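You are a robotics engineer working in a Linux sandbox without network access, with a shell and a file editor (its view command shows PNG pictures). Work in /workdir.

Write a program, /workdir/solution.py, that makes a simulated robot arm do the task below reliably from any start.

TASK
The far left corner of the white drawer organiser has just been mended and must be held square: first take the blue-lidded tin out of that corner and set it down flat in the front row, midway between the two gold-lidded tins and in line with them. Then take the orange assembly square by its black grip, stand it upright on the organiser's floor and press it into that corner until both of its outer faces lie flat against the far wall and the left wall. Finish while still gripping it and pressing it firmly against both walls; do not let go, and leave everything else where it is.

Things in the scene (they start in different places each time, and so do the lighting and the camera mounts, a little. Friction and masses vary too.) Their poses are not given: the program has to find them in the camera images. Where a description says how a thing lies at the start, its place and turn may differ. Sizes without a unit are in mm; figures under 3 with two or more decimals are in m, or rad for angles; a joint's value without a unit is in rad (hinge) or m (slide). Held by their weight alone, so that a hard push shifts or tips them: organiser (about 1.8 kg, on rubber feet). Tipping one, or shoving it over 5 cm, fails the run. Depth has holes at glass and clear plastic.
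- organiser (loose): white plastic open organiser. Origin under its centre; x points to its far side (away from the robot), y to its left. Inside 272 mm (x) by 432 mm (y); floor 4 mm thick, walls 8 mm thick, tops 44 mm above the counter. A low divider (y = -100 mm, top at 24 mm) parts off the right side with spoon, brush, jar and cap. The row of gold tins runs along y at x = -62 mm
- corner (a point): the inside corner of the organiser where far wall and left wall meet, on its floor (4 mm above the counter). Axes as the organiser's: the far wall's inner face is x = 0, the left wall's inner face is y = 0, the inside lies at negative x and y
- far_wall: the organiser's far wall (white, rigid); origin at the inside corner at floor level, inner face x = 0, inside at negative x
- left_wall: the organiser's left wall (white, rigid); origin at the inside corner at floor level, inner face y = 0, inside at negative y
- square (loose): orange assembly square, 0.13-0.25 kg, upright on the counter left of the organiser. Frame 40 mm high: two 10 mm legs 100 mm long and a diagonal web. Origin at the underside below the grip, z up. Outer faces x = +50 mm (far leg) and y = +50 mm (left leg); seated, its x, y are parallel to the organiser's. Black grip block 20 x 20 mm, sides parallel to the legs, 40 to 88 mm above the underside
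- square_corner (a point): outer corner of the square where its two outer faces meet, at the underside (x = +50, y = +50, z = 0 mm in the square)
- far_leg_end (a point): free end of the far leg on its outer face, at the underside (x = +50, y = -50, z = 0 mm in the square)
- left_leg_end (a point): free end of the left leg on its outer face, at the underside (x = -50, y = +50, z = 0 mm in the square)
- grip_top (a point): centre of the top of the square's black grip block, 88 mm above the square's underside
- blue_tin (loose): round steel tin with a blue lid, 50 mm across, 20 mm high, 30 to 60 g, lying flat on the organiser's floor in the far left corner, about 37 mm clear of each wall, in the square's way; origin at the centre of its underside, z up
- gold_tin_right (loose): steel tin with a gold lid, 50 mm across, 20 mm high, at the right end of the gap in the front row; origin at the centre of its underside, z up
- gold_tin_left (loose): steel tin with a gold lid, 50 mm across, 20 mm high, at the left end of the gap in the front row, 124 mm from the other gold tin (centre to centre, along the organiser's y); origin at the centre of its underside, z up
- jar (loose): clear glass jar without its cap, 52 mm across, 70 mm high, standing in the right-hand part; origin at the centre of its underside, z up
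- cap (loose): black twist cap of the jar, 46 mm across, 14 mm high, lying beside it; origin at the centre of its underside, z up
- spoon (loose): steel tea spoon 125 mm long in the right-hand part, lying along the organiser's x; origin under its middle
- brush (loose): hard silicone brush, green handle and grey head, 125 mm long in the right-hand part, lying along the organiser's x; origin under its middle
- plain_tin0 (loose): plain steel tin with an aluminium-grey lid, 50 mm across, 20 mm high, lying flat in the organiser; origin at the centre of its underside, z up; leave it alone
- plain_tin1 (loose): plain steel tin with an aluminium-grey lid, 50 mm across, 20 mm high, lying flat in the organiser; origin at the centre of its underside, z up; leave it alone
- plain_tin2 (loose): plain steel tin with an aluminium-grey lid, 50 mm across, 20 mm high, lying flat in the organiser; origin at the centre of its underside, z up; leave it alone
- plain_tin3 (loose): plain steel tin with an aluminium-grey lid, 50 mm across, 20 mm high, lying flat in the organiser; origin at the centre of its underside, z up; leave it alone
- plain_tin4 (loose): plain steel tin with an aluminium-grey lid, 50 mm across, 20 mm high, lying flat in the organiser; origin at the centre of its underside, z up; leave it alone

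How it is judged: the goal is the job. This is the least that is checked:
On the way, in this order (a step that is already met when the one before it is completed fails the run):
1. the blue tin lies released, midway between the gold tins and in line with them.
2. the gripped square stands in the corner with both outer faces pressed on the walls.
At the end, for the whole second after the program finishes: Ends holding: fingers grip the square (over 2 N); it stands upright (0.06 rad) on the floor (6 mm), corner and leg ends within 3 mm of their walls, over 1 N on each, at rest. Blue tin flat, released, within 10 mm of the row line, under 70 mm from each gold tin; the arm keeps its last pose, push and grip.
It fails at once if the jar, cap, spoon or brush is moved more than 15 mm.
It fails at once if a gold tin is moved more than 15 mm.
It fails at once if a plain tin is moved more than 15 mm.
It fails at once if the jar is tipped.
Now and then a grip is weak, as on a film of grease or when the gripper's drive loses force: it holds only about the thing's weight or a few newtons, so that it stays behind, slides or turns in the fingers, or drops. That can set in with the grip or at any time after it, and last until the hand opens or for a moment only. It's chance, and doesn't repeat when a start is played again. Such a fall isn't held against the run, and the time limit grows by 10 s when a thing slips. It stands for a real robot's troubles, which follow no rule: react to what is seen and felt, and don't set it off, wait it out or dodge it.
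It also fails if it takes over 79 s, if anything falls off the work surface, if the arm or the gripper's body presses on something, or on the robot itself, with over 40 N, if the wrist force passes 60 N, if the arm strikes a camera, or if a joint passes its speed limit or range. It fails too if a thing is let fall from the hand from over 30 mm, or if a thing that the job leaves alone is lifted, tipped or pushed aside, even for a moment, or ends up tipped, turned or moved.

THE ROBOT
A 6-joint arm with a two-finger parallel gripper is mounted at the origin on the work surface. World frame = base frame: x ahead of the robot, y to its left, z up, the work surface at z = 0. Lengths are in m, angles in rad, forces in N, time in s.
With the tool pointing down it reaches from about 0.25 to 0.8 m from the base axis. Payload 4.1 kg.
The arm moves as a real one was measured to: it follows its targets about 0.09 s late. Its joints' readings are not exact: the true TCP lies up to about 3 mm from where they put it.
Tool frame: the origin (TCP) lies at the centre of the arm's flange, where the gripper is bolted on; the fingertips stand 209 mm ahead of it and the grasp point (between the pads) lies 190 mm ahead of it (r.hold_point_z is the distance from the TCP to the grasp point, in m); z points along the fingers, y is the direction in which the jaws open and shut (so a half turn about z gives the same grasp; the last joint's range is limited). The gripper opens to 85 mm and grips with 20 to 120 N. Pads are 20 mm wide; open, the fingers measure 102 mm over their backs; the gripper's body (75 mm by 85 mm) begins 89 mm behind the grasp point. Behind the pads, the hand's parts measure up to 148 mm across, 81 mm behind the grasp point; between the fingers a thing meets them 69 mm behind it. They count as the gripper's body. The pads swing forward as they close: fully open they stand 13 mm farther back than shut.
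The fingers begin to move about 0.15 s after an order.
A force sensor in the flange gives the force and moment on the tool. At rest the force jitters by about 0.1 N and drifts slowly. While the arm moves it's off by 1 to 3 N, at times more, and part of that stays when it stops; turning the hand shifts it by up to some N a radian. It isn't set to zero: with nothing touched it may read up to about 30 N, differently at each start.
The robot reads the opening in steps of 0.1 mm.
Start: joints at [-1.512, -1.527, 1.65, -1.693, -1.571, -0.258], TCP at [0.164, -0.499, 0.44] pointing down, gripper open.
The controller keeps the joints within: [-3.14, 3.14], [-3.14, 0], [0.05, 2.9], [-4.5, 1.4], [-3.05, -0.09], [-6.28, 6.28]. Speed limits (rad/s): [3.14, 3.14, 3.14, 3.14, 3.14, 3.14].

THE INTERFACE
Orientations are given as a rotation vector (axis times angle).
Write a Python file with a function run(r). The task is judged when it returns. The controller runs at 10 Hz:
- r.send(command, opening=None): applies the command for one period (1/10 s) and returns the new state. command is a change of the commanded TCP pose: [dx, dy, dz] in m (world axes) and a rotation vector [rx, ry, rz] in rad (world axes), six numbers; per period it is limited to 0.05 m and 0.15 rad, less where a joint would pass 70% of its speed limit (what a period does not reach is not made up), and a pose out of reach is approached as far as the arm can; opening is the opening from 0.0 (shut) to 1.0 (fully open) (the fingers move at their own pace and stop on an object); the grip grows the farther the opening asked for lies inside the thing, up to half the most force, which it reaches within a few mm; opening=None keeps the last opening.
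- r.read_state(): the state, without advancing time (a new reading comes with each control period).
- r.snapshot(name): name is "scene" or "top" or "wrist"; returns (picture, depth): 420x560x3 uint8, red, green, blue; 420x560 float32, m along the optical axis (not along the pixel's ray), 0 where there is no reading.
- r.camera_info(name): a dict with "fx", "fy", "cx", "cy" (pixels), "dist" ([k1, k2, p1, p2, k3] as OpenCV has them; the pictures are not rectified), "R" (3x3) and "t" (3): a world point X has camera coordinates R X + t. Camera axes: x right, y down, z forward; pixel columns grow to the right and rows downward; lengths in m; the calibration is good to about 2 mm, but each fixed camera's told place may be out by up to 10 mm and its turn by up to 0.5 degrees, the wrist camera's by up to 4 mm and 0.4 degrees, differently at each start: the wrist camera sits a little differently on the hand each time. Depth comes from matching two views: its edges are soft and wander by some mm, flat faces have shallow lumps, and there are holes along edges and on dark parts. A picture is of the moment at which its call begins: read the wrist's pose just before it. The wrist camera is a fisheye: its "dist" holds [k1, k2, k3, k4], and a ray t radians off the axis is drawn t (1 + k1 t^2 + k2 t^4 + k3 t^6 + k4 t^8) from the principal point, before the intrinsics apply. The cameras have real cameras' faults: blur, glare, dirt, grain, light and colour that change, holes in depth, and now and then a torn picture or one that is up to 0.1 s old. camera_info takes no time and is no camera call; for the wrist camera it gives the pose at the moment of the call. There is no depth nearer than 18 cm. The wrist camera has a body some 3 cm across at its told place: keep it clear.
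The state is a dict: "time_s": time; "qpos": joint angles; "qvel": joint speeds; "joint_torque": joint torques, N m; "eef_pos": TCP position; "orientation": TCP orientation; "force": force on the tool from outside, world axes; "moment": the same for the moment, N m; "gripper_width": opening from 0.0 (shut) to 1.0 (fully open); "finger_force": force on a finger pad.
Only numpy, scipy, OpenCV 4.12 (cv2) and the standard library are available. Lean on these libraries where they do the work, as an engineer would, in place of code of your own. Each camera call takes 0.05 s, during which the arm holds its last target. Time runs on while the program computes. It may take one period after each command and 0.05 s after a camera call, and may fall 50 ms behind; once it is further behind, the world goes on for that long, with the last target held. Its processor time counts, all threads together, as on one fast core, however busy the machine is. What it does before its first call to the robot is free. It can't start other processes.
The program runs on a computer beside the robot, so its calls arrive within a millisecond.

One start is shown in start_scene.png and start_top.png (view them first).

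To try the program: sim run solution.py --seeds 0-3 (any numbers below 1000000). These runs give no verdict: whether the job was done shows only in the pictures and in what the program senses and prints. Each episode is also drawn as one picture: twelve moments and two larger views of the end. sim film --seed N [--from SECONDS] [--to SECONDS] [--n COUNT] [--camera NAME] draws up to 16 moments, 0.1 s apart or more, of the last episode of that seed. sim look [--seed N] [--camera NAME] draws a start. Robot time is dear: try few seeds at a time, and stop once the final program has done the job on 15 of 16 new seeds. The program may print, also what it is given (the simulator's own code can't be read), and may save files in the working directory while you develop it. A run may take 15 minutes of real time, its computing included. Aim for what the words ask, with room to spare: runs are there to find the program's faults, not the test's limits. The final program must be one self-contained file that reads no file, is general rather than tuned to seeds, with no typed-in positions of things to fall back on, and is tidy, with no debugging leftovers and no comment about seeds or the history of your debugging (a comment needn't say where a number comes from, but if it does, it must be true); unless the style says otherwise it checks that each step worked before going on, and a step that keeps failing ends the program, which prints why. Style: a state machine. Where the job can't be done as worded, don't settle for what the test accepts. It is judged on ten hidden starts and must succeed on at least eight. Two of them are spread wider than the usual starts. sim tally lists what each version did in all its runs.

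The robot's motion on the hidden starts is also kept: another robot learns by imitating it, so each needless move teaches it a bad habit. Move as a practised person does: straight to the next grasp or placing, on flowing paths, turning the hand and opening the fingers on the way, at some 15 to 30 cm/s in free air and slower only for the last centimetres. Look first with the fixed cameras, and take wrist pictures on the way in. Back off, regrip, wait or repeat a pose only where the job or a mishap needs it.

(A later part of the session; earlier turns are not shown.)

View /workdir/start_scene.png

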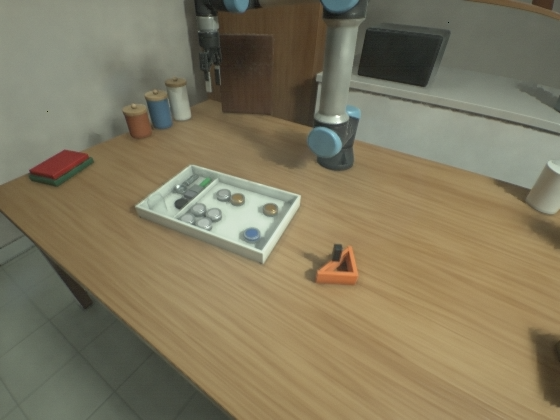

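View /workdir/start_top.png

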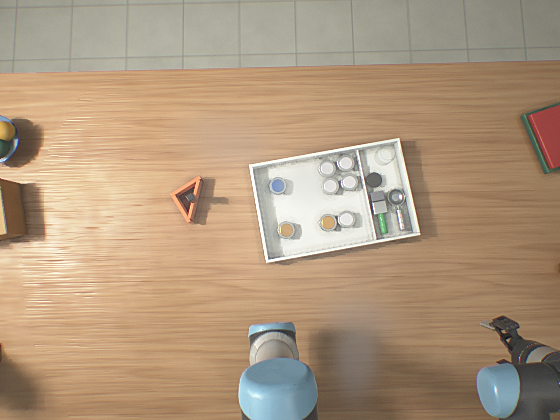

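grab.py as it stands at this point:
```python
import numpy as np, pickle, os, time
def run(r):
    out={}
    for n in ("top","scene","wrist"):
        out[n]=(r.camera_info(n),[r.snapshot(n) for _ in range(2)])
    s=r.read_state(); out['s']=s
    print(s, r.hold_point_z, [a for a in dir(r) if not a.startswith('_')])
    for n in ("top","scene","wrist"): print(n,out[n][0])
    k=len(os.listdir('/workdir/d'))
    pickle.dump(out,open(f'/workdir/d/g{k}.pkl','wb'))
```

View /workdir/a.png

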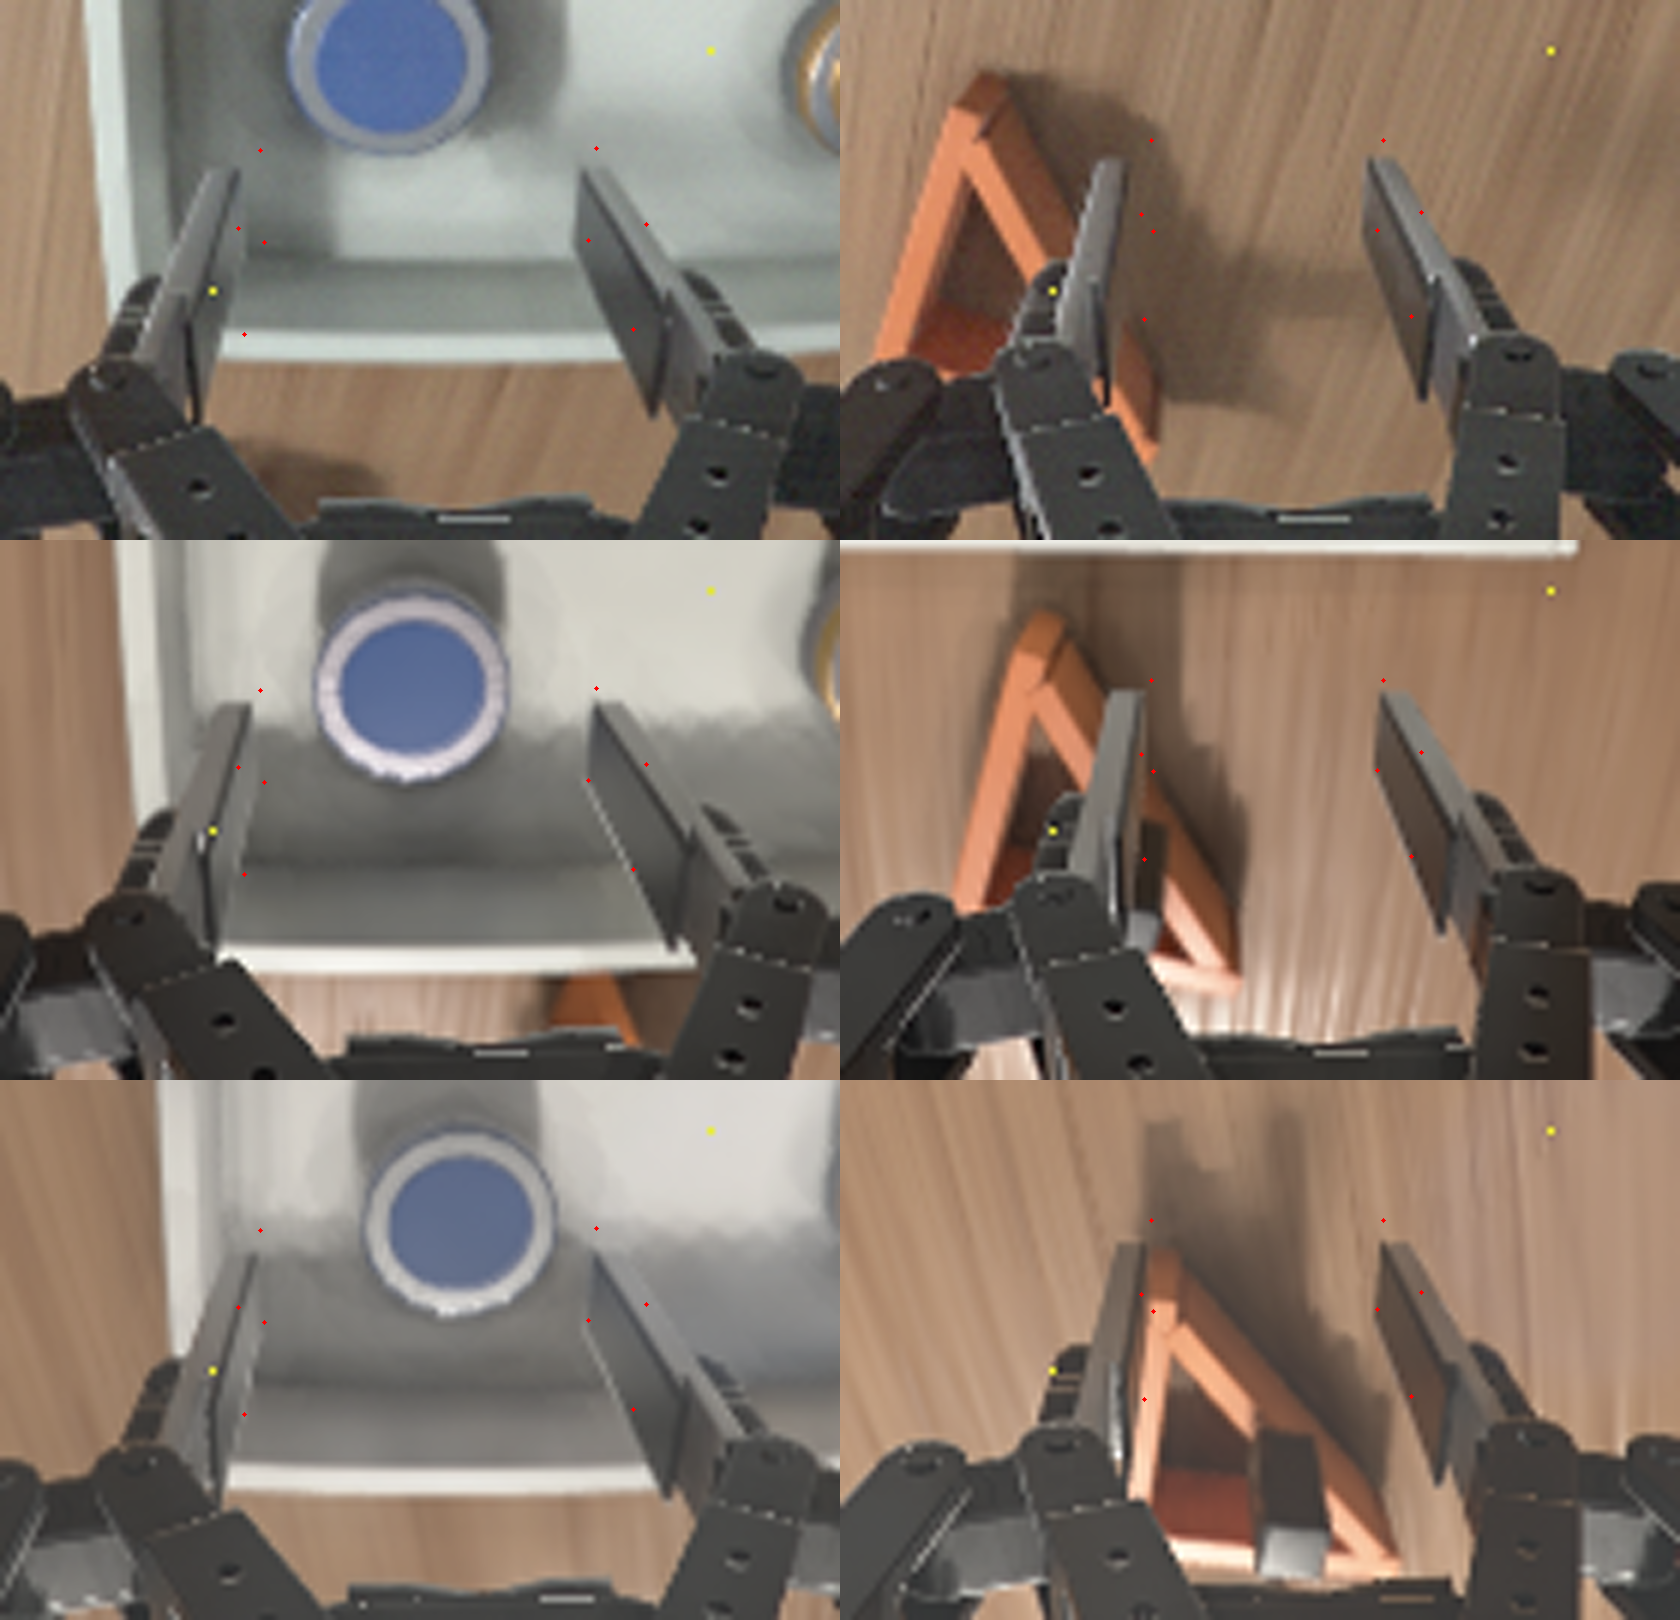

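```bash
cd /workdir; cat > p1.py <<'E'
"""Move the blue tin into the front row, then press the assembly square into the corner.

The top camera finds everything roughly. Wrist pictures taken on the way in refine
the poses by fitting the things' known edges. The floor and walls are found by feel.
Lengths are in m, angles in rad, forces in N. A flat pose is (x, y, yaw).
"""
import cv2
import numpy as np
from scipy.ndimage import maximum_filter1d
from scipy.spatial.transform import Rotation

# The things
INSIDE = np.array([0.136, 0.216])       # half the organiser's inside; also its far left corner
WALL, WALL_TOP, FLOOR = 0.008, 0.044, 0.004
ROW_X, GOLD_SPACING = -0.062, 0.124
TIN_RADIUS, LID_RADIUS, LID_Z = 0.025, 0.019, FLOOR + 0.020
SQUARE_HALF, SQUARE_HEIGHT, BLOCK_WIDTH = 0.050, 0.040, 0.020
SQUARE_BOXES = [                        # centre, half sizes, yaw: two legs, web, grip block
    ((0.045, 0, 0.020), (0.005, 0.050, 0.020), 0),
    ((0, 0.045, 0.020), (0.050, 0.005, 0.020), 0),
    ((0, 0, 0.020), (0.005, 0.0615, 0.020), np.pi / 4),
    ((0, 0, 0.064), (0.010, 0.010, 0.024), 0),
]
FULL_OPENING = 0.085
UP = np.array([0.0, 0.0, 1.0])


# ---------------------------------------------------------------- geometry

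def turn(yaw):
    c, s = np.cos(yaw), np.sin(yaw)
    return np.array([[c, -s, 0], [s, c, 0], [0, 0, 1]])


def rotation(vector):
    return cv2.Rodrigues(np.asarray(vector, float))[0]


def wrap(angle):
    return (angle + np.pi) % (2 * np.pi) - np.pi


def to_world(pose, xy):
    return np.asarray(xy) @ turn(pose[2])[:2, :2].T + pose[:2]


def to_local(pose, xy):
    return (np.asarray(xy) - pose[:2]) @ turn(pose[2])[:2, :2]


def at(xy, z):
    return np.array([xy[0], xy[1], z])


def blocked(eye, points, centre, half):
    """Which points an axis-parallel box hides from the eye."""
    rays = points - eye + 1e-12
    a, b = (np.subtract(centre, half) - eye) / rays, (np.add(centre, half) - eye) / rays
    enter, leave = np.minimum(a, b).max(1), np.maximum(a, b).min(1)
    return (enter < leave) & (enter < 1) & (leave > 0)


def segment(a, b, spacing):
    """Points along an edge, and a close neighbour of each that gives the edge's direction."""
    a, b = np.asarray(a, float), np.asarray(b, float)
    length = np.linalg.norm(b - a)
    count = max(2, round(length / spacing))
    points = a + np.outer((np.arange(count) + 0.5) / count, b - a)
    return np.stack([points, points + (b - a) * 0.001 / length], 1)


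def circle(radius, count=32):
    angles = np.linspace(0, 2 * np.pi, count, endpoint=False)[:, None] + [0, 0.02]
    return radius * np.stack([np.cos(angles), np.sin(angles), 0 * angles], -1)


def square_edges():
    """The edges of the square's boxes, less those that run inside another box."""
    edges = []
    for i, (centre, half, yaw) in enumerate(SQUARE_BOXES):
        own = np.concatenate([
            segment(np.roll([-1, u, v], axis) * half, np.roll([1, u, v], axis) * half, 0.004)
            for axis in range(3) for u in (-1, 1) for v in (-1, 1)]) @ turn(yaw).T + centre
        for j, (centre, half, yaw) in enumerate(SQUARE_BOXES):
            if j != i:
                own = own[(abs((own[:, 0] - centre) @ turn(yaw)) > np.add(half, 1e-4)).any(1)]
        edges.append(own)
    return np.concatenate(edges)


SQUARE_EDGES = square_edges()
LID_EDGES = np.concatenate([circle(LID_RADIUS), circle(TIN_RADIUS)])


# ---------------------------------------------------------------- vision

class View:
    """One picture with its camera. For the wrist, hand is (rotation, flange, jaw width)."""

    def __init__(self, info, picture, depth, hand=None):
        self.focal = np.array([info["fx"], info["fy"]])
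        self.middle = np.array([info["cx"], info["cy"]])
        self.K = np.array([[info["fx"], 0, info["cx"]], [0, info["fy"], info["cy"]], [0, 0, 1]])
        self.dist = np.asarray(info["dist"], float)
        self.R = np.asarray(info["R"], float)
        self.eye = -self.R.T @ info["t"]
        self.picture = cv2.GaussianBlur(picture.astype(np.float32), (0, 0), 0.6)
        self.depth = depth
        self.hand = hand

    def correct(self, shift, tilt):
        self.eye = self.eye + shift
        self.R = self.R @ rotation(tilt).T

    def project(self, points):
        local = (points - self.eye) @ self.R.T
        xy, k = local[..., :2], self.dist
        if self.hand is None:
            xy = xy / local[..., 2:]
            r2 = (xy ** 2).sum(-1, keepdims=True)
            scale = 1 + r2 * (k[0] + r2 * (k[1] + r2 * k[4]))
        else:
            radius = np.linalg.norm(xy, axis=-1, keepdims=True) + 1e-12
            t = np.arctan2(radius, local[..., 2:])
            t2 = t * t
            scale = t * (1 + t2 * (k[0] + t2 * (k[1] + t2 * (k[2] + t2 * k[3])))) / radius
        return xy * scale * self.focal + self.middle

    def colours(self, pixels):
        return cv2.remap(self.picture, pixels.astype(np.float32), None, cv2.INTER_LINEAR,
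                         borderMode=cv2.BORDER_REPLICATE)

    def visible(self, points):
        """Which points lie in the picture and are not behind the hand."""
        pixels = self.project(points)
        seen = ((pixels > 6) & (pixels < np.array(self.depth.shape[::-1]) - 7)).all(1)
        if self.hand is not None:
            R, flange, width = self.hand
            eye, local, w = (self.eye - flange) @ R, (points - flange) @ R, width / 2
            seen &= ~blocked(eye, local, (0, 0, 0.055), (0.040, 0.075, 0.055))
            for side in (-1, 1):
                seen &= ~blocked(eye, local, (0, side * (w + 0.004), 0.178), (0.011, 0.007, 0.030))
                seen &= ~blocked(eye, local, (0, side * (w + 0.018), 0.128), (0.021, 0.024, 0.024))
        return seen

    def cloud(self):
        """World points with their colours; heights are counted from the counter's own plane."""
        rows, cols = np.nonzero(self.depth > 0)
        pixels = np.stack([cols, rows], 1).astype(np.float32)[:, None]
        if self.hand is None:
            rays = cv2.undistortPoints(pixels, self.K, self.dist)[:, 0]
        else:
            rays = cv2.fisheye.undistortPoints(pixels, self.K, self.dist)[:, 0]
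        points = np.c_[rays, np.ones(len(rays))] * self.depth[rows, cols, None] @ self.R + self.eye
        keep = (points[:, 0] > 0.15) & (np.hypot(*points[:, :2].T) < 0.9) & (abs(points[:, 2]) < 0.15)
        points, colours = points[keep], self.picture[rows[keep], cols[keep]]
        basis = np.c_[points[:, :2], np.ones(len(points))]
        plane = np.array([0, 0, np.median(points[:, 2])])
        for band in (0.015, 0.008, 0.006):
            flat = np.flatnonzero(abs(points[:, 2] - basis @ plane) < band)[::5]
            plane = np.linalg.lstsq(basis[flat], points[flat, 2], rcond=None)[0]
        points[:, 2] -= basis @ plane
        return points, colours


def fit_edges(view, model, start, spread, reach, bright_inside=False):
    """Fit the parameters of model(parameters) -> edge points to the picture's edges.

    spread is how far each parameter is expected to stray from start; reach, how far to
    search for the leading ones. Returns the parameters and the share of points on an edge.
    """
    start, spread = np.asarray(start, float), np.asarray(spread, float)
    x = start.copy()
    for searching in (True, False):
        pixels = view.project(model(x))
        if len(pixels) < 12:
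            return start, 0.0
        along = pixels[:, 1] - pixels[:, 0]
        normals = along[:, ::-1] * [1, -1] / (np.linalg.norm(along, axis=1, keepdims=True) + 1e-9)
        pixels = pixels[:, 0]
        jacobian = np.stack([((view.project(model(x + 0.01 * d)[:, 0]) - pixels) * normals).sum(1) * 100
                             for d in np.diag(spread)], 1)
        rows = np.arange(len(pixels))
        span = 22 if searching else 5
        offsets = np.arange(-span, span + 0.1, 0.5)
        profiles = view.colours(pixels[:, None] + offsets[:, None] * normals[:, None])
        slopes = np.gradient(profiles, 0.5, axis=1)
        strength = np.maximum(slopes[..., 2], 0) if bright_inside else np.linalg.norm(slopes, axis=2)
        merit = strength / (strength + 15)

        step = np.zeros(len(x))
        if searching:
            axes = []
            for column, limit in zip(jacobian.T, np.divide(reach, spread[:len(reach)])):
                count = int(np.clip(np.ceil(limit * np.percentile(abs(column), 80)), 1, 10))
                axes.append(np.linspace(-limit, limit, 2 * count + 1))
            grid = np.stack(np.meshgrid(*axes), -1).reshape(-1, len(reach))
            bins = np.clip(2 * (grid @ jacobian[:, :len(reach)].T + span) + 0.5, 0, len(offsets) - 1)
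            step[:len(reach)] = grid[merit[rows, bins.astype(np.int16)].sum(1).argmax()]

        peaks = merit * (strength >= maximum_filter1d(strength, 3, axis=1))
        peaks[:, [0, -1]] = 0
        for window in (2.0, 1.4, 1.0) if searching else (1.0, 0.7, 0.7):
            near = peaks * np.exp(-0.5 * ((offsets - (jacobian @ step)[:, None]) / window) ** 2)
            best = near.argmax(1).clip(1, len(offsets) - 2)
            a, b, c = (strength[rows, best + i] for i in (-1, 0, 1))
            found = offsets[best] + (0.25 * (c - a) / np.maximum(2 * b - a - c, 1e-3)).clip(-0.25, 0.25)
            weighted = jacobian.T * near[rows, best]
            step = np.linalg.solve(weighted @ jacobian + np.eye(len(x)),
                                   weighted @ found - (x - start) / spread)
        x = x + step * spread
    return x, float(np.mean((abs(found - jacobian @ step) < 0.8) & (b > 7)))


def fit_organiser(view, pose, reach):
    """Fit the organiser's outline. Its known size also gives the camera's height and tilt error."""
    eye = to_local(pose, view.eye[:2])
    corners = (INSIDE + WALL) * [[1, 1], [-1, 1], [-1, -1], [1, -1]]
    edges = []
    for a, b in zip(corners, np.roll(corners, -1, 0)):
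        side = (a + b) / 2
        z = WALL_TOP if (eye - side) @ side < 0 else 0.0
        edges.append(segment(at(a, z), at(b, z), 0.009))
    edges = np.concatenate(edges)
    edges = edges[view.visible(edges[:, 0] @ turn(pose[2]).T + at(pose, 0))]

    def model(x):
        world = edges @ turn(x[2]).T + at(x, -x[3])
        return (world - view.eye) @ rotation([x[4], x[5], 0]) + view.eye

    x, quality = fit_edges(view, model, [*pose, 0, 0, 0], [0.02, 0.02, 0.03, 0.006, 0.005, 0.005],
                           (reach, reach, 0.02), bright_inside=True)
    return x[:3], x[3] * UP, np.array([x[4], x[5], 0]), quality


def fit_tin(view, xy, reach, z=LID_Z):
    edges = LID_EDGES[view.visible(LID_EDGES[:, 0] + at(xy, z))]
    found, quality = fit_edges(view, lambda x: edges + at(x, z), xy, (0.01, 0.01), (reach, reach))
    return found, quality * min(1, 1.5 * len(edges) / len(LID_EDGES))


def visible_square_edges(view, R, origin):
    points, eye = SQUARE_EDGES[:, 0], (view.eye - origin) @ R
    seen = view.visible(points @ R.T + origin)
    for centre, half, yaw in SQUARE_BOXES:
        seen &= ~blocked((eye - centre) @ turn(yaw), (points - centre) @ turn(yaw), 0, np.subtract(half, 2e-4))
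    return SQUARE_EDGES[seen]


def fit_square(view, pose, z, reach):
    edges = visible_square_edges(view, turn(pose[2]), at(pose, z))
    found, quality = fit_edges(view, lambda x: edges @ turn(x[2]).T + at(x, z), pose,
                               (0.01, 0.01, 0.1), (reach, reach, 0.1))
    return found, quality * min(1, len(edges) / 80)


def match_outline(points, corners, line, yaws, cell):
    """Find a closed outline among points seen from above. Returns its pose and how well it fits."""
    margin = np.linalg.norm(corners, axis=1).max() + 2 * line
    size = int(margin / cell)
    low = points[:, :2].min(0) - margin
    cells = np.rint((points[:, :2] - low) / cell).astype(int)
    raster = np.zeros(cells.max(0)[::-1] + size + 2, np.float32)
    raster[cells[:, 1], cells[:, 0]] = 1
    best = (np.zeros(3), -1.0)
    for yaw in yaws:
        template = np.zeros((2 * size + 1,) * 2, np.float32)
        polygon = np.rint(16 * (to_world([0, 0, yaw], corners) / cell + size)).astype(np.int32)
        cv2.polylines(template, [polygon], True, -0.25, round(3.5 * line / cell), shift=4)
        cv2.polylines(template, [polygon], True, 1, max(1, round(line / cell) - 1), shift=4)
        _, score, _, place = cv2.minMaxLoc(cv2.matchTemplate(raster, template, cv2.TM_CCORR))
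        score /= (template > 0).sum()
        if score > best[1]:
            best = (np.r_[low + (np.array(place) + size) * cell, yaw], score)
    return best


def find_organiser(points, colours):
    rim = (abs(points[:, 2] - 0.043) < 0.016) & (colours.min(1) > 0.7 * colours.max(1))
    if rim.sum() < 100:
        return None
    corners = (INSIDE + WALL / 2) * [[1, 1], [-1, 1], [-1, -1], [1, -1]]
    pose, _ = match_outline(points[rim], corners, 0.012, np.arange(-1.2, 1.21, 0.05), 0.008)
    near = (abs(to_local(pose, points[:, :2])) < INSIDE + 0.04).all(1)
    pose, score = match_outline(points[rim & near], corners, 0.008,
                                pose[2] + np.arange(-0.04, 0.041, 0.01), 0.004)
    return pose if score > 0.35 else None


def is_orange(colours):
    red, green, blue = np.moveaxis(colours, -1, 0)
    return (red > 1.2 * green) & (red > 1.35 * blue) & (red > 60)


def find_square(points, colours):
    frame = points[(abs(points[:, 2] - 0.040) < 0.016) & is_orange(colours)]
    if len(frame) < 40:
        return None
    corners = 0.045 * np.array([[1, 1], [-1, 1], [1, -1]])
    pose, _ = match_outline(frame, corners, 0.012, np.arange(-np.pi, np.pi, 0.15), 0.006)
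    near = np.linalg.norm(frame[:, :2] - pose[:2], axis=1) < 0.1
    pose, score = match_outline(frame[near], corners, 0.010, pose[2] + np.arange(-0.15, 0.16, 0.03), 0.003)
    return pose if score > 0.3 else None


def find_lids(view, organiser):
    """The blue lid and the pair of gold lids by colour, in the organiser's frame; None if not seen."""
    cell = 0.002
    xs, ys = (np.arange(-half + 0.01, half - 0.01, cell) for half in INSIDE)
    grid = np.stack(np.meshgrid(xs, ys, indexing="ij"), -1)
    colours = view.colours(view.project(np.dstack([to_world(organiser, grid), np.full(grid.shape[:2], LID_Z)])))
    blueness = (colours[..., 2] - colours[..., 0]) / (colours.sum(2) + 30)
    blueness -= np.median(blueness)
    disc = cv2.getStructuringElement(cv2.MORPH_ELLIPSE, (2 * round(LID_RADIUS / cell) + 1,) * 2)
    blueness = cv2.filter2D(blueness, -1, disc / disc.sum())
    blue = grid.reshape(-1, 2)[blueness.argmax()] if blueness.max() > 0.04 else None

    band, gap = abs(xs - ROW_X) < 0.012, round(GOLD_SPACING / cell)
    goldness = np.sqrt(np.maximum(-blueness[band], 0))
    pairs = goldness[:, :-gap] + goldness[:, gap:]
    right = grid[band][:, :-gap].reshape(-1, 2)[pairs.argmax()]
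    return blue, np.array([right, right + [0, GOLD_SPACING]]) if pairs.max() > 0.35 else None
E
cat > t1.py <<'E'
import pickle,time,sys
from p1 import *
np.set_printoptions(precision=4,suppress=True,linewidth=200)
def hand(s): return (Rotation.from_rotvec(s['orientation']).as_matrix(),s['eef_pos'],s['gripper_width']*.085)
def ortho(v,pose,z,half,res=.0003):
    a=np.arange(half,-half,-res);g=np.stack(np.meshgrid(a,a,indexing='ij'),-1)
    im=v.colours(v.project(np.dstack([to_world(pose,g),np.full(g.shape[:2],z)])))[...,::-1].astype(np.uint8).copy()
    return im,lambda p:(int((half-p[1])/res),int((half-p[0])/res))
ims=[]
for k in range(5):
    g=pickle.load(open(f'd/g{k}.pkl','rb'));ci,sn=g['top']
    t=time.process_time();v=View(ci,*sn[0]);P,C=v.cloud();t1=time.process_time();o=find_organiser(P,C);t2=time.process_time();sq=find_square(P,C);t3=time.process_time()
    o2,sh,ti,q=fit_organiser(v,o,.008);v.correct(sh,ti);b,go=find_lids(v,o2)
    print(k,o,o2,sh,ti,q,np.diff([t,t1,t2,t3,time.process_time()]))
    tins=[fit_tin(v,to_world(o2,p),.003) for p in (b,*go)];print(b,go.ravel(),[(to_local(o2,a),round(q,2)) for a,q in tins])
    s2,q=fit_square(v,sq,0,.012);print('sq',sq,s2,q,to_local(o2,s2[:2]),s2[2]-o2[2])
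    sl=np.r_[to_local(o2,s2[:2]),s2[2]-o2[2]]
    if 'log' not in g: continue
    for i,(ci,s,im,d) in enumerate(g['log']):
        if i<2: continue
        t=time.process_time();v=View(ci,im,d,hand(s));o3,sh,ti,q=fit_organiser(v,o2,.022);v.correct(sh,ti)
        T=[fit_tin(v,to_world(o3,to_local(o2,a)),.004) for a,_ in tins]
        print(' ',i,o3,sh[2].round(4),ti[:2],round(q,2),*[f'{to_local(o3,a)*1000} {q:.2f}' for a,q in T],round(time.process_time()-t,3))
        if i>=10:
            s3,q=fit_square(v,np.r_[to_world(o3,sl[:2]),sl[2]+o3[2]],0,.006);print('    sq',s3,q,to_local(o3,s3[:2]),s3[2]-o3[2])
        if i==10:
            im,f=ortho(v,s3,.04,.075)
            for p in SQUARE_EDGES[:,0]:
                if abs(p[2]-.04)<1e-4: cv2.circle(im,f(p),1,(0,255,0),-1)
            ims.append(im)
        if i==5:
            im,f=ortho(v,np.r_[T[0][0],0],LID_Z,.0375,.00015)
            for p in LID_EDGES[:,0]: cv2.circle(im,f(p),1,(0,255,0),-1)
            ims.append(im)
cv2.imwrite('a.png',np.vstack([np.hstack(ims[::2]),np.hstack(ims[1::2])]))
E
OMP_NUM_THREADS=1 OPENBLAS_NUM_THREADS=1 python3 t1.py
```

View /workdir/a.png

```text
0 [0.4836 0.0493 0.23  ] [0.4854 0.0512 0.2252] [0.    0.    0.004] [-0.0006  0.0002  0.    ] 1.0 [1.0331 0.1354 0.061  0.0228]
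[0.074 0.15 ] [-0.062  0.03  -0.062  0.154] [(array([0.0739, 0.1507]), 0.97), (array([-0.0623,  0.0296]), 0.94), (array([-0.0622,  0.1539]), 0.89)]
sq [ 0.5046  0.4093 -0.1416] [ 0.5049  0.4147 -0.1451] 0.886986301369863 [0.1001 0.35  ] -0.37021696773147444
1 [ 0.4838 -0.1261 -0.21  ] [ 0.4817 -0.1282 -0.2108] [-0.     -0.     -0.0029] [-0.0003  0.0009  0.    ] 1.0 [0.4094 0.1372 0.0578 0.0199]
[0.078 0.152] [-0.062  0.012 -0.062  0.136] [(array([0.0774, 0.1522]), 0.91), (array([-0.0618,  0.0115]), 0.88), (array([-0.0622,  0.1354]), 0.95)]
sq [ 0.51    0.3723 -0.1116] [ 0.5101  0.376  -0.082 ] 0.910958904109589 [-0.0777  0.499 ] 0.12876391427059924
2 [0.4836 0.0493 0.23  ] [0.4854 0.0512 0.2252] [0.    0.    0.004] [-0.0006  0.0002  0.    ] 1.0 [0.3378 0.1103 0.0449 0.0153]
[0.074 0.15 ] [-0.062  0.03  -0.062  0.154] [(array([0.0739, 0.1507]), 0.97), (array([-0.0623,  0.0296]), 0.94), (array([-0.0622,  0.1539]), 0.89)]
sq [ 0.5046  0.4093 -0.1416] [ 0.5049  0.4147 -0.1451] 0.886986301369863 [0.1001 0.35  ] -0.37021696773147444
  2 [0.4954 0.0382 0.2145] 0.001 [0.0005 0.0012] 1.0 [ 73.731  151.4905] 0.94 [-63.1414  30.3253] 0.83 [-62.673  155.0234] 0.94 0.017
  3 [0.4951 0.038  0.2141] 0.0012 [0.0003 0.0014] 1.0 [ 73.9012 151.6226] 0.98 [-62.868   30.2764] 0.89 [-62.842  154.7983] 0.92 0.017
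  4 [0.4955 0.0374 0.2148] 0.0013 [0.0006 0.0005] 1.0 [ 73.7924 152.5029] 0.97 [-63.5188  31.2295] 0.84 [-63.3021 155.3533] 0.91 0.016
  5 [0.4954 0.0377 0.2147] 0.0012 [0.0012 0.0005] 1.0 [ 73.7409 152.1756] 0.91 [-63.6632  31.1267] 0.92 [-63.2877 155.3165] 0.89 0.016
  6 [0.4954 0.0372 0.2108] 0.0008 [0.0013 0.0003] 1.0 [ 73.6766 152.457 ] 0.91 [-62.9498  30.9373] 0.78 [-62.8172 155.378 ] 0.68 0.015
  7 [0.4936 0.0367 0.2128] 0.0002 [0.0013 0.001 ] 1.0 [ 73.9205 150.7104] 0.00 [-62.5864  29.5306] 0.91 [-62.1827 153.9176] 0.00 0.011
  8 [0.4957 0.039  0.2154] 0.0003 [0.0012 0.0014] 1.0 [ 73.4235 149.8254] 0.98 [-62.5043  29.429 ] 0.89 [-62.4548 153.3198] 0.95 0.018
  9 [0.4953 0.0388 0.2161] 0.0006 [0.0014 0.0017] 1.0 [ 73.7199 150.195 ] 0.89 [-62.4259  29.896 ] 0.97 [-62.4691 153.8551] 0.84 0.02
  10 [0.495  0.0393 0.2152] 0.0012 [0.002  0.0005] 1.0 [ 73.7607 149.6765] 0.95 [-62.7188  29.0931] 0.95 [-62.7742 152.9236] 0.97 0.017
    sq [ 0.5186  0.4033 -0.1848] 0.8850574712643678 [0.1008 0.3506] -0.400014351718175
  11 [0.4948 0.039  0.2144] 0.001 [0.0012 0.0005] 1.0 [ 73.6344 149.6401] 0.95 [-62.7741  29.084 ] 1.00 [-63.0247 152.9757] 0.88 0.019
    sq [ 0.5186  0.403  -0.1871] 0.65 [0.1008 0.3505] -0.40150469362482993
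3 [ 0.5474 -0.0409  0.04  ] [ 0.5468 -0.0396  0.0414] [-0.     -0.     -0.0032] [0.0002 0.0003 0.    ] 1.0 [0.2455 0.3448 0.0579 0.0149]
[0.076 0.152] [-0.062  0.02  -0.062  0.144] [(array([0.0763, 0.1507]), 0.97), (array([-0.0624,  0.019 ]), 0.95), (array([-0.0624,  0.1434]), 0.94)]
sq [ 0.5152  0.2729 -0.3216] [ 0.5163  0.2765 -0.254 ] 0.9078498293515358 [-0.0174  0.317 ] -0.29538383338987684
  2 [ 0.546  -0.0343  0.0288] 0.0002 [0.001  0.0023] 1.0 [ 75.0208 151.7993] 0.97 [-63.0108  20.1409] 0.94 [-62.8804 144.4448] 0.89 0.019
  3 [ 0.5459 -0.0341  0.0286] 0.0006 [0.0008 0.0018] 1.0 [ 75.2146 151.6603] 0.94 [-63.0892  19.6093] 0.89 [-63.0766 144.2075] 0.92 0.019
  4 [ 0.5464 -0.0339  0.0291] 0.0006 [0.0013 0.0002] 1.0 [ 74.9666 151.9875] 0.90 [-63.0509  19.9025] 0.94 [-62.9167 144.3345] 0.93 0.013
  5 [ 0.5464 -0.0342  0.0288] 0.0006 [0.0015 0.0001] 1.0 [ 74.9367 152.3471] 0.94 [-63.0049  20.2159] 0.95 [-62.8074 144.6312] 0.90 0.015
  6 [ 0.5466 -0.0351  0.0232] 0.0001 [ 0.0016 -0.0006] 1.0 [ 74.7957 153.5596] 0.33 [-63.4675  19.7698] 0.94 [-63.3453 144.6895] 0.59 0.015
  7 [ 0.547  -0.0345  0.0278] -0.0005 [0.0018 0.0006] 0.99 [ 76.269  150.7189] 0.00 [-63.0774  18.9917] 0.91 [-62.4261 143.3822] 0.00 0.012
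  8 [ 0.5472 -0.0343  0.0289] -0.0005 [0.001  0.0009] 1.0 [ 75.5188 150.0553] 1.00 [-62.9339  19.0204] 0.91 [-63.4331 142.7063] 0.95 0.017
  9 [ 0.5462 -0.0349  0.0296] -0.0003 [0.0003 0.0019] 1.0 [ 75.7346 150.756 ] 0.97 [-63.0147  19.6819] 0.86 [-62.6854 143.5453] 0.89 0.016
  10 [ 0.5463 -0.0348  0.0292] -0.0007 [0.0011 0.0006] 1.0 [ 75.6828 150.8701] 0.94 [-62.9445  19.0458] 0.91 [-62.9727 143.5204] 0.95 0.018
    sq [ 0.5195  0.2819 -0.2781] 0.9249999999999999 [-0.0176  0.3173] -0.30722459391777646
  11 [ 0.5462 -0.0346  0.0297] -0.0006 [0.0016 0.0004] 1.0 [ 75.6605 150.7508] 0.92 [-63.1782  19.0718] 0.86 [-62.8496 143.5918] 0.95 0.02
    sq [ 0.5196  0.2823 -0.281 ] 0.6375 [-0.0172  0.3175] -0.31074119185672483
4 [ 0.4712 -0.1997 -0.21  ] [ 0.4689 -0.1986 -0.2058] [-0.     -0.     -0.0044] [0.0005 0.0011 0.    ] 1.0 [0.2101 0.1609 0.0551 0.02  ]
[0.072 0.154] [-0.062  0.024 -0.062  0.148] [(array([0.0721, 0.1545]), 0.92), (array([-0.0623,  0.0234]), 0.86), (array([-0.0625,  0.1475]), 0.91)]
sq [ 0.4073  0.2686 -0.3216] [ 0.4074  0.2685 -0.3167] 0.8904109589041096 [-0.1556  0.4446] -0.11088979491987896
  2 [ 0.46   -0.1983 -0.2194] 0.0014 [ 0.0023 -0.0007] 0.99 [ 71.7371 155.4481] 0.97 [-62.6466  23.865 ] 0.94 [-62.4018 148.5129] 0.92 0.022
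  3 [ 0.46   -0.1982 -0.2189] 0.0016 [ 0.0013 -0.0013] 0.99 [ 71.7288 155.1105] 0.97 [-62.4719  23.6288] 0.95 [-62.3187 148.2078] 0.89 0.023
  4 [ 0.4599 -0.1982 -0.2187] 0.0014 [ 0.0027 -0.0008] 1.0 [ 71.8524 155.7962] 0.93 [-62.4699  23.9886] 0.94 [-62.454  148.4592] 0.92 0.019
  5 [ 0.4599 -0.1983 -0.2192] 0.0013 [ 0.0029 -0.0007] 1.0 [ 71.7452 155.993 ] 0.92 [-62.5325  24.2142] 0.97 [-62.4697 148.6304] 0.97 0.019
  6 [ 0.46   -0.1997 -0.2233] 0.0016 [ 0.0022 -0.0025] 0.99 [ 72.4564 156.7498] 0.28 [-62.7212  24.2949] 0.97 [-62.8302 148.9027] 0.68 0.02
  7 [ 0.461  -0.1996 -0.2192] 0.0018 [ 0.0027 -0.0033] 1.0 [ 72.1287 154.5348] 0.00 [-62.699   23.4663] 0.88 [-62.5088 147.5441] 0.00 0.017
  8 [ 0.4597 -0.1996 -0.2196] 0.0019 [ 0.0015 -0.001 ] 1.0 [ 72.051  154.4378] 0.92 [-62.5082  23.603 ] 0.95 [-62.5534 147.1895] 0.94 0.022
  9 [ 0.4582 -0.1999 -0.2199] 0.0015 [ 0.0015 -0.0004] 1.0 [ 72.1429 155.1305] 0.92 [-62.0116  24.1602] 0.89 [-62.5885 147.9293] 0.98 0.023
  10 [ 0.4573 -0.2004 -0.2192] 0.0007 [ 0.0017 -0.0008] 1.0 [ 72.0488 155.2409] 0.97 [-62.0374  22.9481] 0.88 [-62.1588 148.5168] 0.84 0.021
    sq [ 0.4032  0.267  -0.3361] 0.30000000000000004 [-0.1544  0.4445] -0.11687293329116596
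  11 [ 0.4574 -0.2005 -0.2189] 0.0007 [ 0.0018 -0.0008] 1.0 [ 71.9331 155.2808] 0.95 [-62.2429  22.9745] 0.84 [-62.3079 147.2598] 0.92 0.022
    sq [ 0.402   0.2674 -0.3298] 0.0 [-0.1556  0.4446] -0.11088979491987896
```

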